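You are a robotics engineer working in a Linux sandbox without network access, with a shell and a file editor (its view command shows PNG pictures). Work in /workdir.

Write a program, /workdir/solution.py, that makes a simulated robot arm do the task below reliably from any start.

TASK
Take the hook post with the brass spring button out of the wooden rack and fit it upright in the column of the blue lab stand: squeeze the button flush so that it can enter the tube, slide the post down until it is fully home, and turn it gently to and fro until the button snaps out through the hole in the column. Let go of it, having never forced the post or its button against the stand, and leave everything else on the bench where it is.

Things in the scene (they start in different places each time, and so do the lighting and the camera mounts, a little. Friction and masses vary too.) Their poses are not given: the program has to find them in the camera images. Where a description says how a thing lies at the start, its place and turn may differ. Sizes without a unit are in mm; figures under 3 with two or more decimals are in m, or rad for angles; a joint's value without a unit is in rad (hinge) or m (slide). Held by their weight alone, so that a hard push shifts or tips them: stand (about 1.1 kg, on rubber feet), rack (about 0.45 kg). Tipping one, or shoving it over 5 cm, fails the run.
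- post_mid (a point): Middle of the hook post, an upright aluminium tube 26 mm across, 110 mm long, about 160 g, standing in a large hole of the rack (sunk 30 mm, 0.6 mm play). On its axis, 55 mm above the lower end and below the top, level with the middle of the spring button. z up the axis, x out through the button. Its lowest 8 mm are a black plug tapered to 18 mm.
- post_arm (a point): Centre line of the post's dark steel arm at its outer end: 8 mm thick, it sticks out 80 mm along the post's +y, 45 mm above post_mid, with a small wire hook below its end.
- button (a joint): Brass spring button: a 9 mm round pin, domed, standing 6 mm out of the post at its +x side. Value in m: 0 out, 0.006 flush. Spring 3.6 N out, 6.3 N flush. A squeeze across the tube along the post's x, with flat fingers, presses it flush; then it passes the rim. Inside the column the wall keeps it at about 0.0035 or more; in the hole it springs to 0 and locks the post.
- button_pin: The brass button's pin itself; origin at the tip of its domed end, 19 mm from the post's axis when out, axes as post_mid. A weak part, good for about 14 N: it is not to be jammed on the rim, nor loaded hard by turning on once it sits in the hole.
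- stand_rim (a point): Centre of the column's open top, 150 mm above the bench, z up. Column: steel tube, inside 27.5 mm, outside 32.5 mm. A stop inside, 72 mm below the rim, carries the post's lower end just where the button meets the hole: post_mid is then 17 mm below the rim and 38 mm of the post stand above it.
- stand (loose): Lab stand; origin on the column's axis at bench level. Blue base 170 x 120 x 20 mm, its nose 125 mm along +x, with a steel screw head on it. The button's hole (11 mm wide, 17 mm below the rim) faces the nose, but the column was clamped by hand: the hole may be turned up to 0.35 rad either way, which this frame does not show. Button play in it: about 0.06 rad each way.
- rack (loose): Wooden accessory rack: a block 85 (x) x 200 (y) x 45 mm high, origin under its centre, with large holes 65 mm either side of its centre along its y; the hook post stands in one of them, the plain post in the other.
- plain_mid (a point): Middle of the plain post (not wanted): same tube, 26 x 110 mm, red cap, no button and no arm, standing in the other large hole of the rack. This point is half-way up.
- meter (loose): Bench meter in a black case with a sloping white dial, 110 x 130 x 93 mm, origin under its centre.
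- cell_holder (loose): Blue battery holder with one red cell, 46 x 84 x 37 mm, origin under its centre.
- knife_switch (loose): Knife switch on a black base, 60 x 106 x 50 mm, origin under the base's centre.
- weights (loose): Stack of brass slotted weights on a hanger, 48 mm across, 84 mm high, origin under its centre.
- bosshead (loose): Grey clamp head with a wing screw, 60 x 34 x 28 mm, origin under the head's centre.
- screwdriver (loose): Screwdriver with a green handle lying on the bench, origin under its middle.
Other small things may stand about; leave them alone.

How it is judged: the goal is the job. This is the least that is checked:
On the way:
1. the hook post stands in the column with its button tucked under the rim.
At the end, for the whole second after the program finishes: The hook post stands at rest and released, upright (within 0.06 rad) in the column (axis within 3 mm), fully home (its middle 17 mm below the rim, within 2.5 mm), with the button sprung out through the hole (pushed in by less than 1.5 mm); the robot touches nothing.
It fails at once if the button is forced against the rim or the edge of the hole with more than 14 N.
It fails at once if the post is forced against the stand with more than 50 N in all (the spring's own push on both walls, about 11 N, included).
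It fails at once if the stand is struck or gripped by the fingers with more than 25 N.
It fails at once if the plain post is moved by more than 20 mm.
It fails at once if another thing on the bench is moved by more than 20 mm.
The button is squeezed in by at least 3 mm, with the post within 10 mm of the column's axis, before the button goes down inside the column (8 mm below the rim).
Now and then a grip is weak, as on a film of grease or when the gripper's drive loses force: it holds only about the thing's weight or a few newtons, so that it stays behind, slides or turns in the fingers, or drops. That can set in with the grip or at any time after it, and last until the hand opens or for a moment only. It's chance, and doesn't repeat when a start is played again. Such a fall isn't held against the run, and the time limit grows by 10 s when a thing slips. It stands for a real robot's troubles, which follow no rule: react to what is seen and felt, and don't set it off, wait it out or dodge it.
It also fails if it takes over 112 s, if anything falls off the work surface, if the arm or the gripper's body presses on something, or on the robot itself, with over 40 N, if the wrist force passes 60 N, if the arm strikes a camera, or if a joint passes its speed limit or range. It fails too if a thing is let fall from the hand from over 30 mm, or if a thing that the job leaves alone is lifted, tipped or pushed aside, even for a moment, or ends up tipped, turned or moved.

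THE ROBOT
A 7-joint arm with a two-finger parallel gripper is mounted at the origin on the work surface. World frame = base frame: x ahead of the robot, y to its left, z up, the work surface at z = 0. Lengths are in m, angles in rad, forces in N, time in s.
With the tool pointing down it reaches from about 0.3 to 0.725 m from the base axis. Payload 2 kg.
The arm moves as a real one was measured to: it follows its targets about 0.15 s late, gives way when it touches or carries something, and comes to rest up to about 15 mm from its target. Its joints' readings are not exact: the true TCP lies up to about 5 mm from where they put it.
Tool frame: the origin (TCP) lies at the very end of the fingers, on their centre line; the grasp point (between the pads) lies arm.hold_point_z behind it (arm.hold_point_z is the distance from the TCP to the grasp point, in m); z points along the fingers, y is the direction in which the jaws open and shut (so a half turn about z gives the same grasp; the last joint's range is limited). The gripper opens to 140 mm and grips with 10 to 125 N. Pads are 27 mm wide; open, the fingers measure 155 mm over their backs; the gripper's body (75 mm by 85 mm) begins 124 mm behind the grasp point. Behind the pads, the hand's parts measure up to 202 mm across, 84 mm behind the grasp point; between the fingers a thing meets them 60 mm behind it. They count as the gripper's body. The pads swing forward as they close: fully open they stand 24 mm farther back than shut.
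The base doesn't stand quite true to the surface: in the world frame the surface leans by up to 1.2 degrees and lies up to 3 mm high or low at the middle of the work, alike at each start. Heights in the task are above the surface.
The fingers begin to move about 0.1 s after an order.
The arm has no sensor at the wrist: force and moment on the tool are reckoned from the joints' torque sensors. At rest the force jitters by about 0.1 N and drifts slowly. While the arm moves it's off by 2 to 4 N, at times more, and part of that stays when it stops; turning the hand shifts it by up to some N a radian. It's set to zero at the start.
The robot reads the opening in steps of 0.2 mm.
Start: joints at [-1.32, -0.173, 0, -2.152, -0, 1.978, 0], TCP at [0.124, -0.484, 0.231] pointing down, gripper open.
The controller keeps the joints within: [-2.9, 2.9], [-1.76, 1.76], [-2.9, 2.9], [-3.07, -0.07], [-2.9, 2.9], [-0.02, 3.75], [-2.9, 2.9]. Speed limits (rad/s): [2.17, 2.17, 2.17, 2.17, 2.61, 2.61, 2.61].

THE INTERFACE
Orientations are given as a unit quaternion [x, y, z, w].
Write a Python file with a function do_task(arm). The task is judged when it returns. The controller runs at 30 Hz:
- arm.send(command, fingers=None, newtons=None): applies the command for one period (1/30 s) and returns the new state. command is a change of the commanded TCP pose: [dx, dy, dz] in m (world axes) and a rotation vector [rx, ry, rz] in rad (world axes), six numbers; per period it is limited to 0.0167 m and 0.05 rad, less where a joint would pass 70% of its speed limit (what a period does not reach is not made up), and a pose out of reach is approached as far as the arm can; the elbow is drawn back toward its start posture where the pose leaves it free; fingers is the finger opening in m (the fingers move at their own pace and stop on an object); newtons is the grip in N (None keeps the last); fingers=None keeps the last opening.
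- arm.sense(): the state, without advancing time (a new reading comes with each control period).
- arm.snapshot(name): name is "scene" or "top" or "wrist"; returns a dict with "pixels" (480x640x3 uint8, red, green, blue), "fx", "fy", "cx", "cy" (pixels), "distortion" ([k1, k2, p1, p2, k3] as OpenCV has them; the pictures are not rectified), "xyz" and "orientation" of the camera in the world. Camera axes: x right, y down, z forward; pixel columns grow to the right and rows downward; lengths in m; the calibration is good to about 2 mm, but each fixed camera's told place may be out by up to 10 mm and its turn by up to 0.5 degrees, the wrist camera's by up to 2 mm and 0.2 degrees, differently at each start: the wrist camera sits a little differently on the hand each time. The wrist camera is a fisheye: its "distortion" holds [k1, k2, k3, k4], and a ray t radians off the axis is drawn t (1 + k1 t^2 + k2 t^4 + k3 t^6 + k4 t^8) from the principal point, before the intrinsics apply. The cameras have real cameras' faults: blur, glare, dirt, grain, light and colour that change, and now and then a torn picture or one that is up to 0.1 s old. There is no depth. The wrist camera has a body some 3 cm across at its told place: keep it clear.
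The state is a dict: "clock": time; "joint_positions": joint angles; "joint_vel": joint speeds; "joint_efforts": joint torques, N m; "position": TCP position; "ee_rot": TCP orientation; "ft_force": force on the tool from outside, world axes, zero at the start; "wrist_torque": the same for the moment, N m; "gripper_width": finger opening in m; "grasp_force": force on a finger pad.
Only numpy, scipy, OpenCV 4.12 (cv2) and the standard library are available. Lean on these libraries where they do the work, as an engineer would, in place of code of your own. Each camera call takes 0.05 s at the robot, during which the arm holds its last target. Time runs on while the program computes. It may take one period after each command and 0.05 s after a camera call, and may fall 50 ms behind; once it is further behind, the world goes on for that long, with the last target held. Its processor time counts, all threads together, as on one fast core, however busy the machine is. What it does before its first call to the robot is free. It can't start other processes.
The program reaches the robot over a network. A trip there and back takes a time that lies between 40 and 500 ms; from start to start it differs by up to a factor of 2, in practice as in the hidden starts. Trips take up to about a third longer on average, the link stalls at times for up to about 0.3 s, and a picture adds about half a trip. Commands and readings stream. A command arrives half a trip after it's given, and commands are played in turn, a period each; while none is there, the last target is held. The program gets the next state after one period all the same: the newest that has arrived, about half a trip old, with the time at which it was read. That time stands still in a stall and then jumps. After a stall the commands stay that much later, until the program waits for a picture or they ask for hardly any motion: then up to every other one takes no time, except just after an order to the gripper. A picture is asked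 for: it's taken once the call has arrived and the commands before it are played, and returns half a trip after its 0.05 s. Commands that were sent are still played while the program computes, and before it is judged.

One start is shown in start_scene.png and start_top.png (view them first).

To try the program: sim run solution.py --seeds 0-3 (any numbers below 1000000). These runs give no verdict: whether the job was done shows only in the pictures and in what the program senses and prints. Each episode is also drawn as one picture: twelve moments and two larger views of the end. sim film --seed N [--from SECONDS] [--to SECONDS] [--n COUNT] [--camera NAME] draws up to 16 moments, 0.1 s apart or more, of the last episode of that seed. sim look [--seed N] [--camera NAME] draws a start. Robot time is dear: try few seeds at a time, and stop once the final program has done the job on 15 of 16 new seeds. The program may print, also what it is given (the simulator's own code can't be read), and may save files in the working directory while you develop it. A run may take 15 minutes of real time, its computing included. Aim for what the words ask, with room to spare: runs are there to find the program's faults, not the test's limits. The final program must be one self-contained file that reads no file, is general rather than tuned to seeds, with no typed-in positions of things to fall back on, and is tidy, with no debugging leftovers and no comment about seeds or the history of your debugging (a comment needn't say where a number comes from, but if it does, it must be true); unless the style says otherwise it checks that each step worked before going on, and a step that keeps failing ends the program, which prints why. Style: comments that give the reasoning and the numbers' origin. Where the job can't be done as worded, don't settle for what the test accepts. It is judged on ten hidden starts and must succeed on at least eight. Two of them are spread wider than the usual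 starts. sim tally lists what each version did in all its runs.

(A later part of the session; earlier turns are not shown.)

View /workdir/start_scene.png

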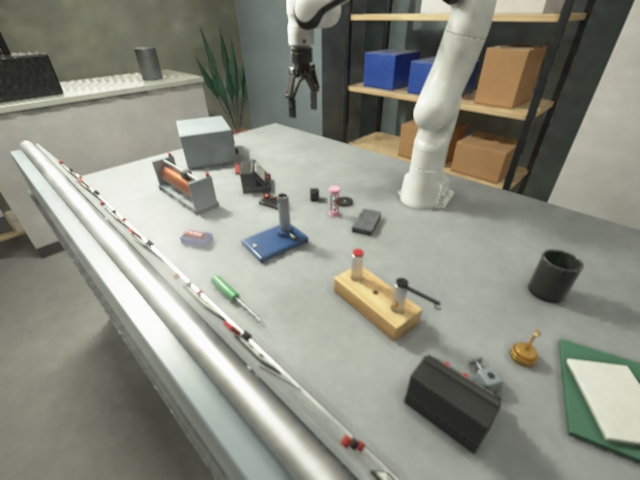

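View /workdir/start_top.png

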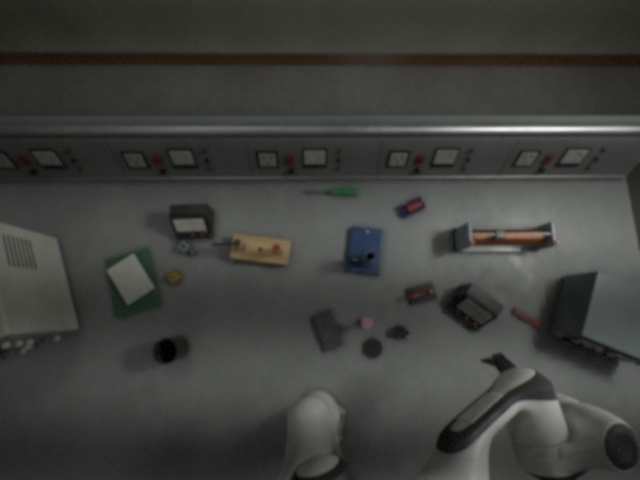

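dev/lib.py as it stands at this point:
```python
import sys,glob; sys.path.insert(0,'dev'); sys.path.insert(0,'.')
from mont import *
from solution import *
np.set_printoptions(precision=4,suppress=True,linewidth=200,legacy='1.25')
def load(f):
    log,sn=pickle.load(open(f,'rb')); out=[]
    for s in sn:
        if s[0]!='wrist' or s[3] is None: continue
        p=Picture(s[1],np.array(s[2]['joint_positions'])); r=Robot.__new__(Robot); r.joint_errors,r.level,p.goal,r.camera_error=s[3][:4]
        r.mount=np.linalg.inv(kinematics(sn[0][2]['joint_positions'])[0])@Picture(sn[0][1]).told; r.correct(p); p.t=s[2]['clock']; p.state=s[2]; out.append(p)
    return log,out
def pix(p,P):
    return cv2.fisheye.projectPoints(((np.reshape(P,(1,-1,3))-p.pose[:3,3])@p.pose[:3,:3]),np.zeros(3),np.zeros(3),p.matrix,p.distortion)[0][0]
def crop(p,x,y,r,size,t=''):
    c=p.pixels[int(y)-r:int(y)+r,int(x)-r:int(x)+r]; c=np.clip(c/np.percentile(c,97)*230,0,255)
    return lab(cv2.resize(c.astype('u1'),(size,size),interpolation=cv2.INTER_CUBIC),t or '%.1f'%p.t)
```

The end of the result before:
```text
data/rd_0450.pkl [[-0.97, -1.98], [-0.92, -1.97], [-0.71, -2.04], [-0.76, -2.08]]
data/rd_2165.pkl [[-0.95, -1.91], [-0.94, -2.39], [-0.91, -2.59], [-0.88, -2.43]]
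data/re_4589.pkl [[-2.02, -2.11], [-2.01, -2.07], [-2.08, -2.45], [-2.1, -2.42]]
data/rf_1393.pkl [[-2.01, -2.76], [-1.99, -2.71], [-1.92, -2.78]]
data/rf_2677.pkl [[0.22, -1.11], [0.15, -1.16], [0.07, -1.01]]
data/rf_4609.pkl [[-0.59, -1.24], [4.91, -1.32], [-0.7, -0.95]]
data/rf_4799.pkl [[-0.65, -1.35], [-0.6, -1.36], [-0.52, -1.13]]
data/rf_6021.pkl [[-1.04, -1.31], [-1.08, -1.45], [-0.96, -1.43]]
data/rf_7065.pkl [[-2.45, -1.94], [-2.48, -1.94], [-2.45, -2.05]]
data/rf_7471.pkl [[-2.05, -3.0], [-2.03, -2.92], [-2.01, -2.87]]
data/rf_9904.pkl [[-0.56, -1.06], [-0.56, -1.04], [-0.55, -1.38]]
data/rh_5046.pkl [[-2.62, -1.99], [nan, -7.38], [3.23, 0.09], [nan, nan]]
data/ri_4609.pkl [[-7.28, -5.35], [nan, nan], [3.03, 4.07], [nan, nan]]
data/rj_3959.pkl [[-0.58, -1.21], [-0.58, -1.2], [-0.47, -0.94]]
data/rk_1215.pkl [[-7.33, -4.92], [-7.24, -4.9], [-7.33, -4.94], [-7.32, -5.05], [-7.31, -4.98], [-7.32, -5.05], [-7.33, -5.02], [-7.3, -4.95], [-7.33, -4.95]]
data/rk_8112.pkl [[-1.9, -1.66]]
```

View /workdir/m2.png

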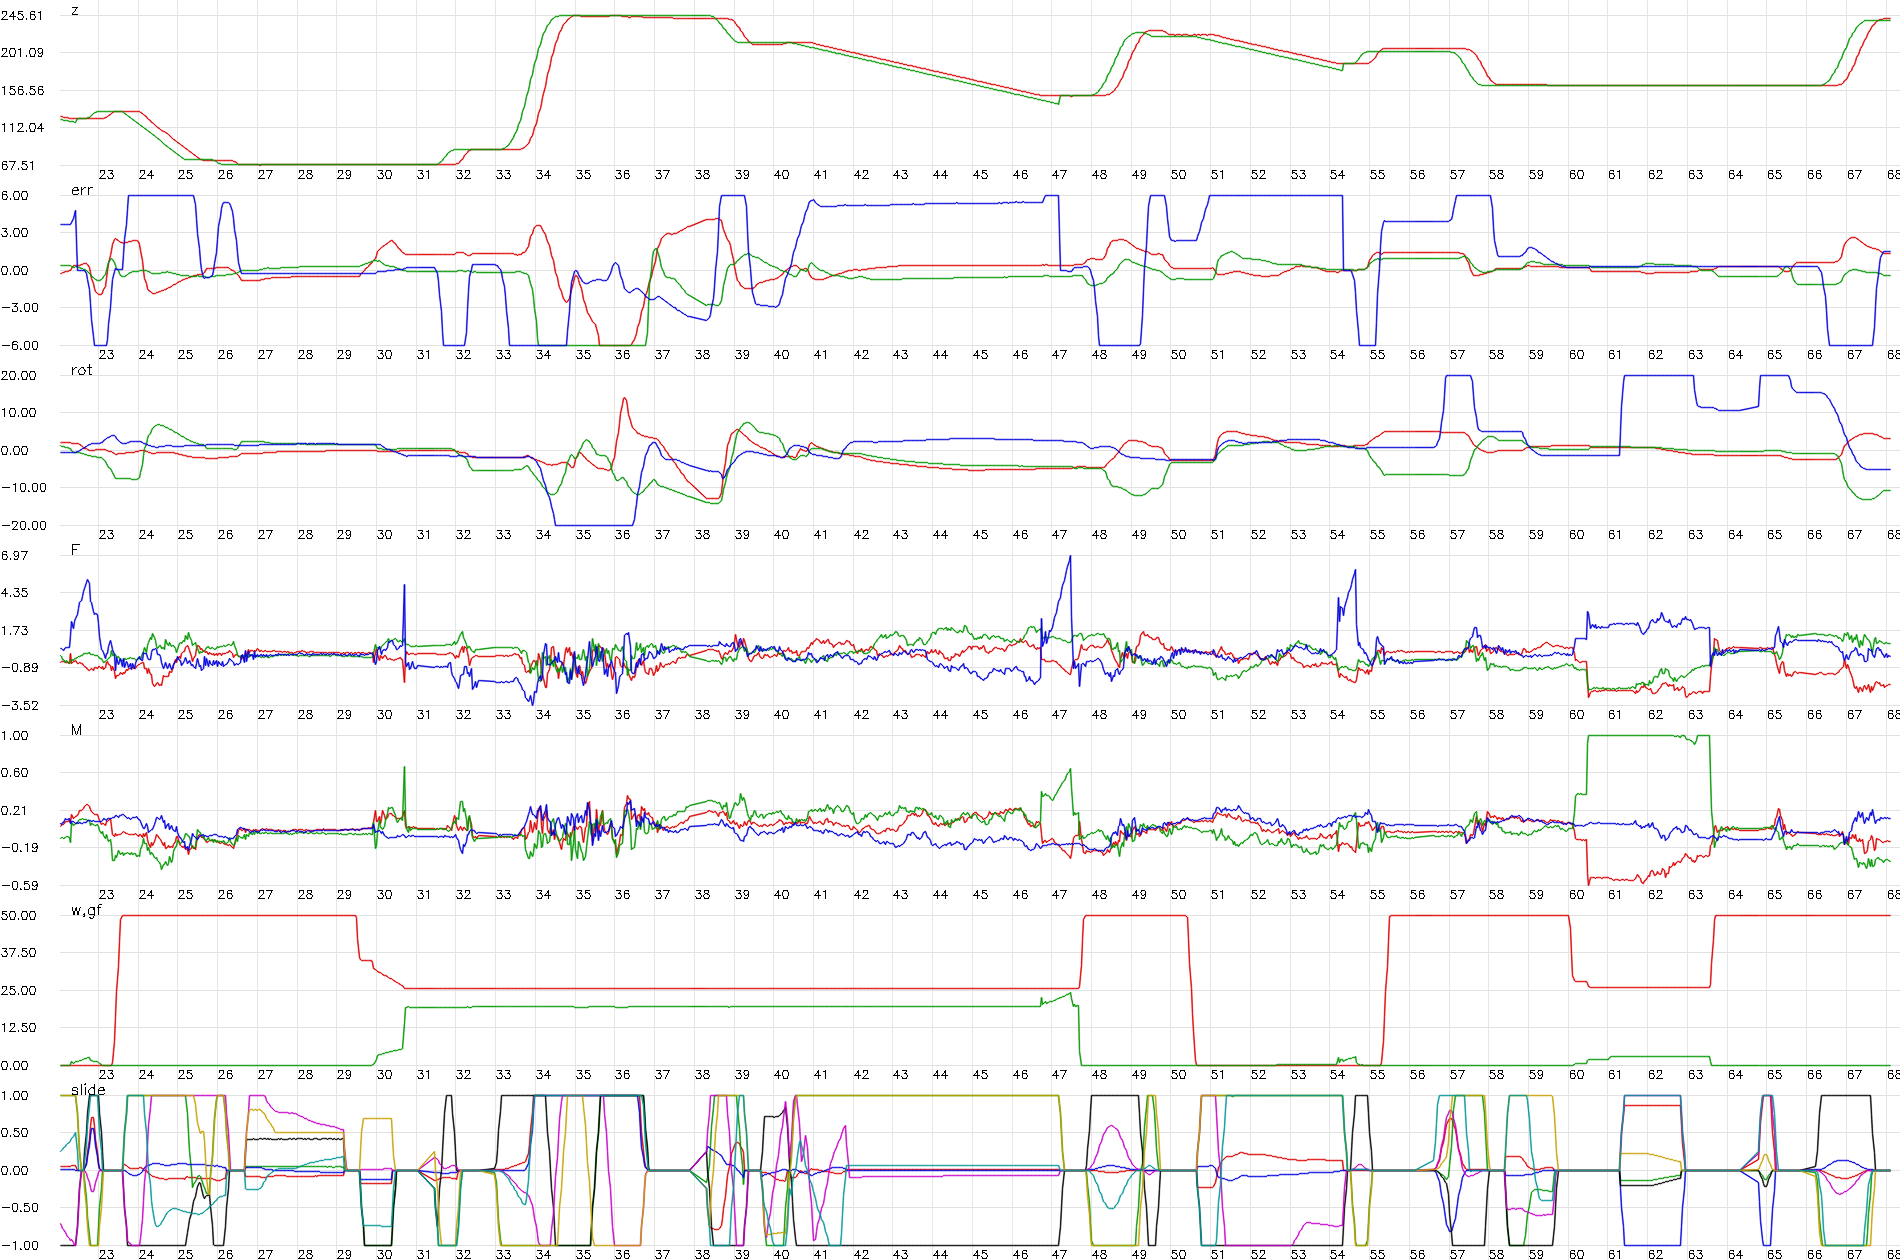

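```bash
cd /workdir; for s in $(seq 30 79); do sim look --seed $s --camera top; done | tail -1; cat > dev/t6.py <<'EOF'
import sys,time; sys.path.insert(0,'dev')
from lib import *
shot=dict(pickle.load(open(glob.glob('data/rc*')[0],'rb'))[1][0][1])
fs=sorted(glob.glob('pics/look_*'),key=lambda f:int(f.split('_')[1][:-4])); ims=[]; S=[]
def go(p,col,size,c):
    def shape(x, y):
        out = np.maximum(abs(x) - size[0] / 2, abs(y) - size[1] / 2)
        return out < 0, (out > 0.004) & (out < 0.020)
    return search(p,col,shape,.135,c,.4,.005,np.linspace(-np.pi / 2, np.pi / 2, 30, endpoint=False))
for i,f in enumerate(fs):
    im=cv2.imread(f); shot['pixels']=im[...,::-1].copy(); p=Picture(shot); row=[]
    for col,size,z in ((blueness,BASE_SIZE,.015),(woodness,RACK_SIZE,.045)):
        a=go(p,col,size,np.array([.5,0,z])); u=cv2.projectPoints(((a[1]-p.pose[:3,3])@p.pose[:3,:3])[None],np.zeros(3),np.zeros(3),p.matrix,p.distortion)[0].ravel().astype(int)
        q=Picture(shot); cv2.circle(q.pixels,tuple(map(int,u)),38,tuple(map(float,np.median(q.pixels[180:400].reshape(-1,3),0))),-1); b=go(q,col,size,np.array([.5,0,z]))
        cv2.drawMarker(im,tuple(map(int,u)),(0,255,255)); row+=[a[0],b[0],*a[1][:2],a[2]]
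    S.append(row)
    if i>=24: ims.append(lab(im[165:325,160:470,::-1],str(i+6)))
S=np.array(S); print(S.min(0),'\n',S.max(0)); print(np.sort(S[:,0])[:4],np.sort(S[:,5])[:4],np.argmin(S[:,5])+6); mont(ims,6,'m1.png')
EOF
python3 dev/t6.py
```

View /workdir/m1.png

```text
picture: /workdir/pics/look_87.png
[ 0.6739  0.0273  0.415  -0.295  -0.4189  0.5154  0.1358  0.395  -0.295  -0.6283] 
 [0.8486 0.1265 0.7    0.265  0.4189 0.8359 0.2031 0.675  0.27   0.6283]
[0.6739 0.6778 0.6838 0.6853] [0.5154 0.6427 0.6463 0.648 ] 39
```

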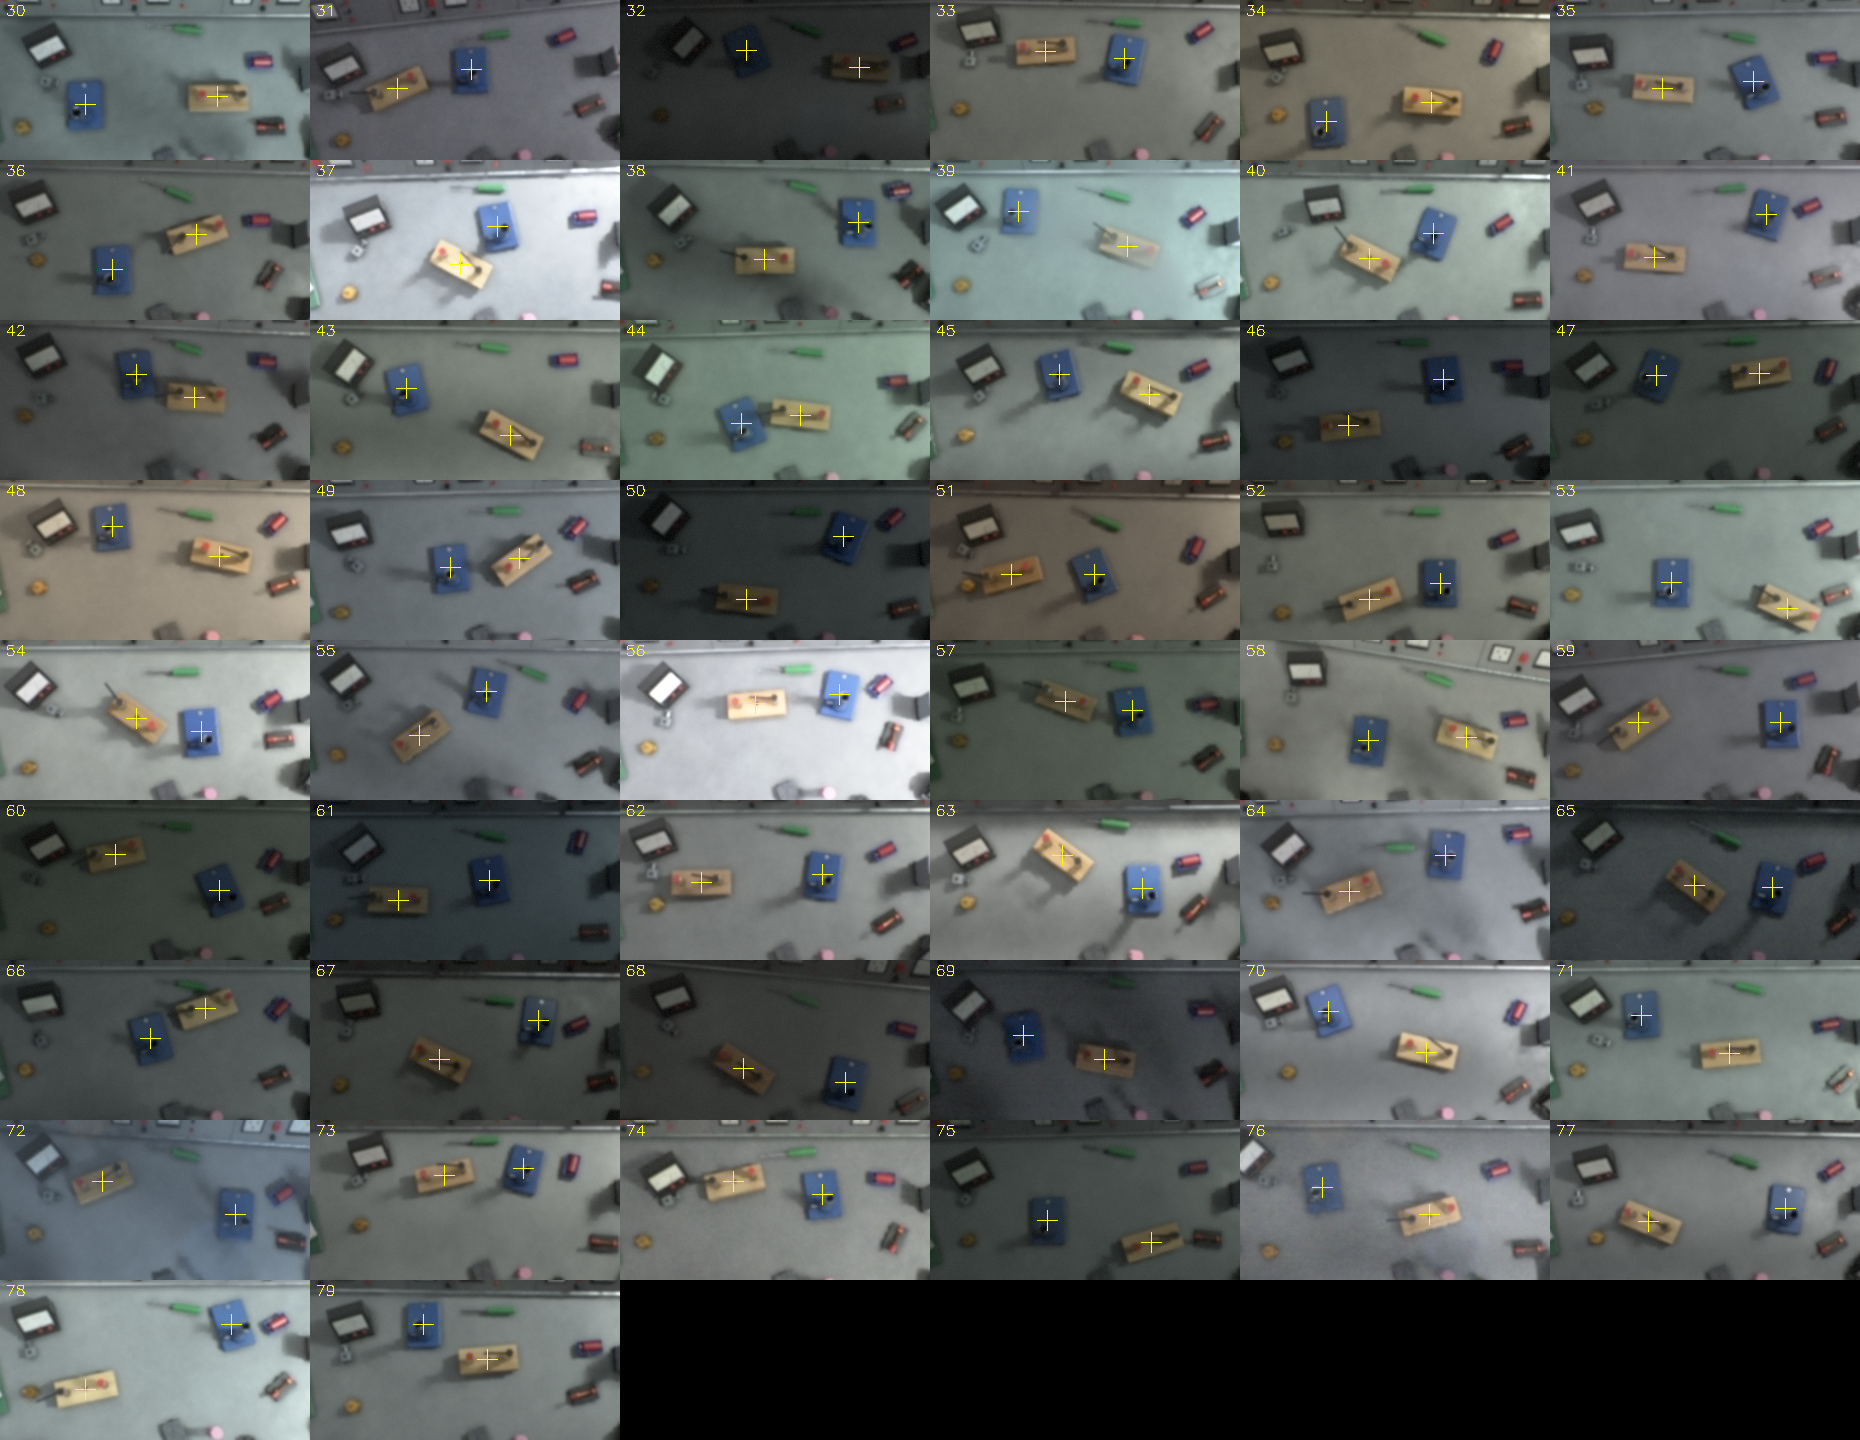

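```bash
cd /workdir; python3 - <<'EOF'
import sys; sys.path.insert(0,'dev')
from lib import *
def arm2(picture, top, yaw):
    along, turns = np.arange(0.022, 0.0701, 0.003), np.arange(-0.15, 0.151, 0.005)
    line = top - ARM_DROP * UP + along[:, None, None] * heading(yaw + turns + np.pi / 2)
    aside = heading(yaw + turns)
    light = [brightness(picture.sample(line + s * aside)) for s in (-0.0052, -0.0028, 0.0028, 0.0052)]
    score = np.tanh((light[0] - light[1] + light[3] - light[2]) / 0.6).mean(0)[None]
    return yaw + peaks(cv2.GaussianBlur(score,(0,0),2,sigmaY=.1), turns)[0], score.max()
for f in sorted(glob.glob('data/r[dfjk]*')):
    log,P=load(f)
    if len(P)<9 or '1215' in f: continue
    e=P[-1] if f[6]!='d' else P[-2]; rim=at_height(e.goal[:3,3],.15); t,y=find_post(e,[rim+.038*UP],.006)
    q=P[5]; t2,y2=find_post(q,[at_height(q.pose[:3,3],.125)],.012)
    print(f,np.array([brass_seen(e,rim,y)]+[brass_seen(e,rim,y+a) for a in (-1,-1.57,-2.2,3.14)]+[brass_seen(P[1],rim,y+a) for a in (0,1,2,3)]).round(2),'arm',np.array([arm2(e,t,y+.04)[0]-y,arm2(e,t,y)[1],arm2(q,t2,y2-.04)[0]-y2,arm2(q,t2,y2)[1],arm2(q,t2,y2+2)[1]]).round(3))
EOF
```

```text
data/rd_0450.pkl [ 0.24 -0.   -0.01 -0.01  0.08  0.05  0.02  0.    0.04] arm [0.009 0.998 0.    0.996 0.007]
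data/rd_2165.pkl [ 0.12 -0.04 -0.05 -0.07 -0.01 -0.   -0.02 -0.02 -0.04] arm [0.006 0.991 0.001 0.925 0.017]
data/rf_1393.pkl [ 0.41 -0.07 -0.07 -0.07  0.04  0.02  0.04  0.    0.04] arm [ 0.002  0.996 -0.006  0.998  0.014]
data/rf_2677.pkl [ 0.4  -0.02 -0.   -0.    0.01 -0.04 -0.02 -0.02 -0.01] arm [ 0.007  0.995 -0.004  0.959  0.06 ]
data/rf_4609.pkl [ 0.39 -0.04 -0.04 -0.04  0.05  0.06  0.05  0.02 -0.02] arm [ 0.004  0.997 -0.002  0.999  0.024]
data/rf_4799.pkl [ 0.12 -0.05 -0.05 -0.05  0.   -0.02 -0.03 -0.02  0.03] arm [ 0.014  0.996  0.001  0.995 -0.005]
data/rf_6021.pkl [ 0.42  0.01  0.   -0.02 -0.    0.03  0.02  0.05  0.03] arm [ 0.003  0.999 -0.003  0.997  0.02 ]
data/rf_7065.pkl [ 0.22 -0.09 -0.07 -0.07  0.04  0.    0.03  0.08  0.12] arm [ 0.006  1.    -0.003  1.     0.007]
data/rf_7471.pkl [ 0.25 -0.04 -0.02 -0.04 -0.   -0.   -0.02 -0.01 -0.04] arm [ 0.005  0.997 -0.003  0.97   0.014]
data/rf_9904.pkl [ 0.38 -0.02 -0.02 -0.02  0.02  0.08  0.03  0.01  0.02] arm [0.005 1.    0.004 0.999 0.022]
data/rj_3959.pkl [ 0.35 -0.05 -0.05 -0.05 -0.    0.03  0.04 -0.02 -0.03] arm [0.008 0.999 0.004 0.995 0.005]
data/rk_8112.pkl [ 0.18 -0.02 -0.04 -0.02  0.02  0.11  0.07  0.01  0.  ] arm [0.007 1.    0.006 0.998 0.002]
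```

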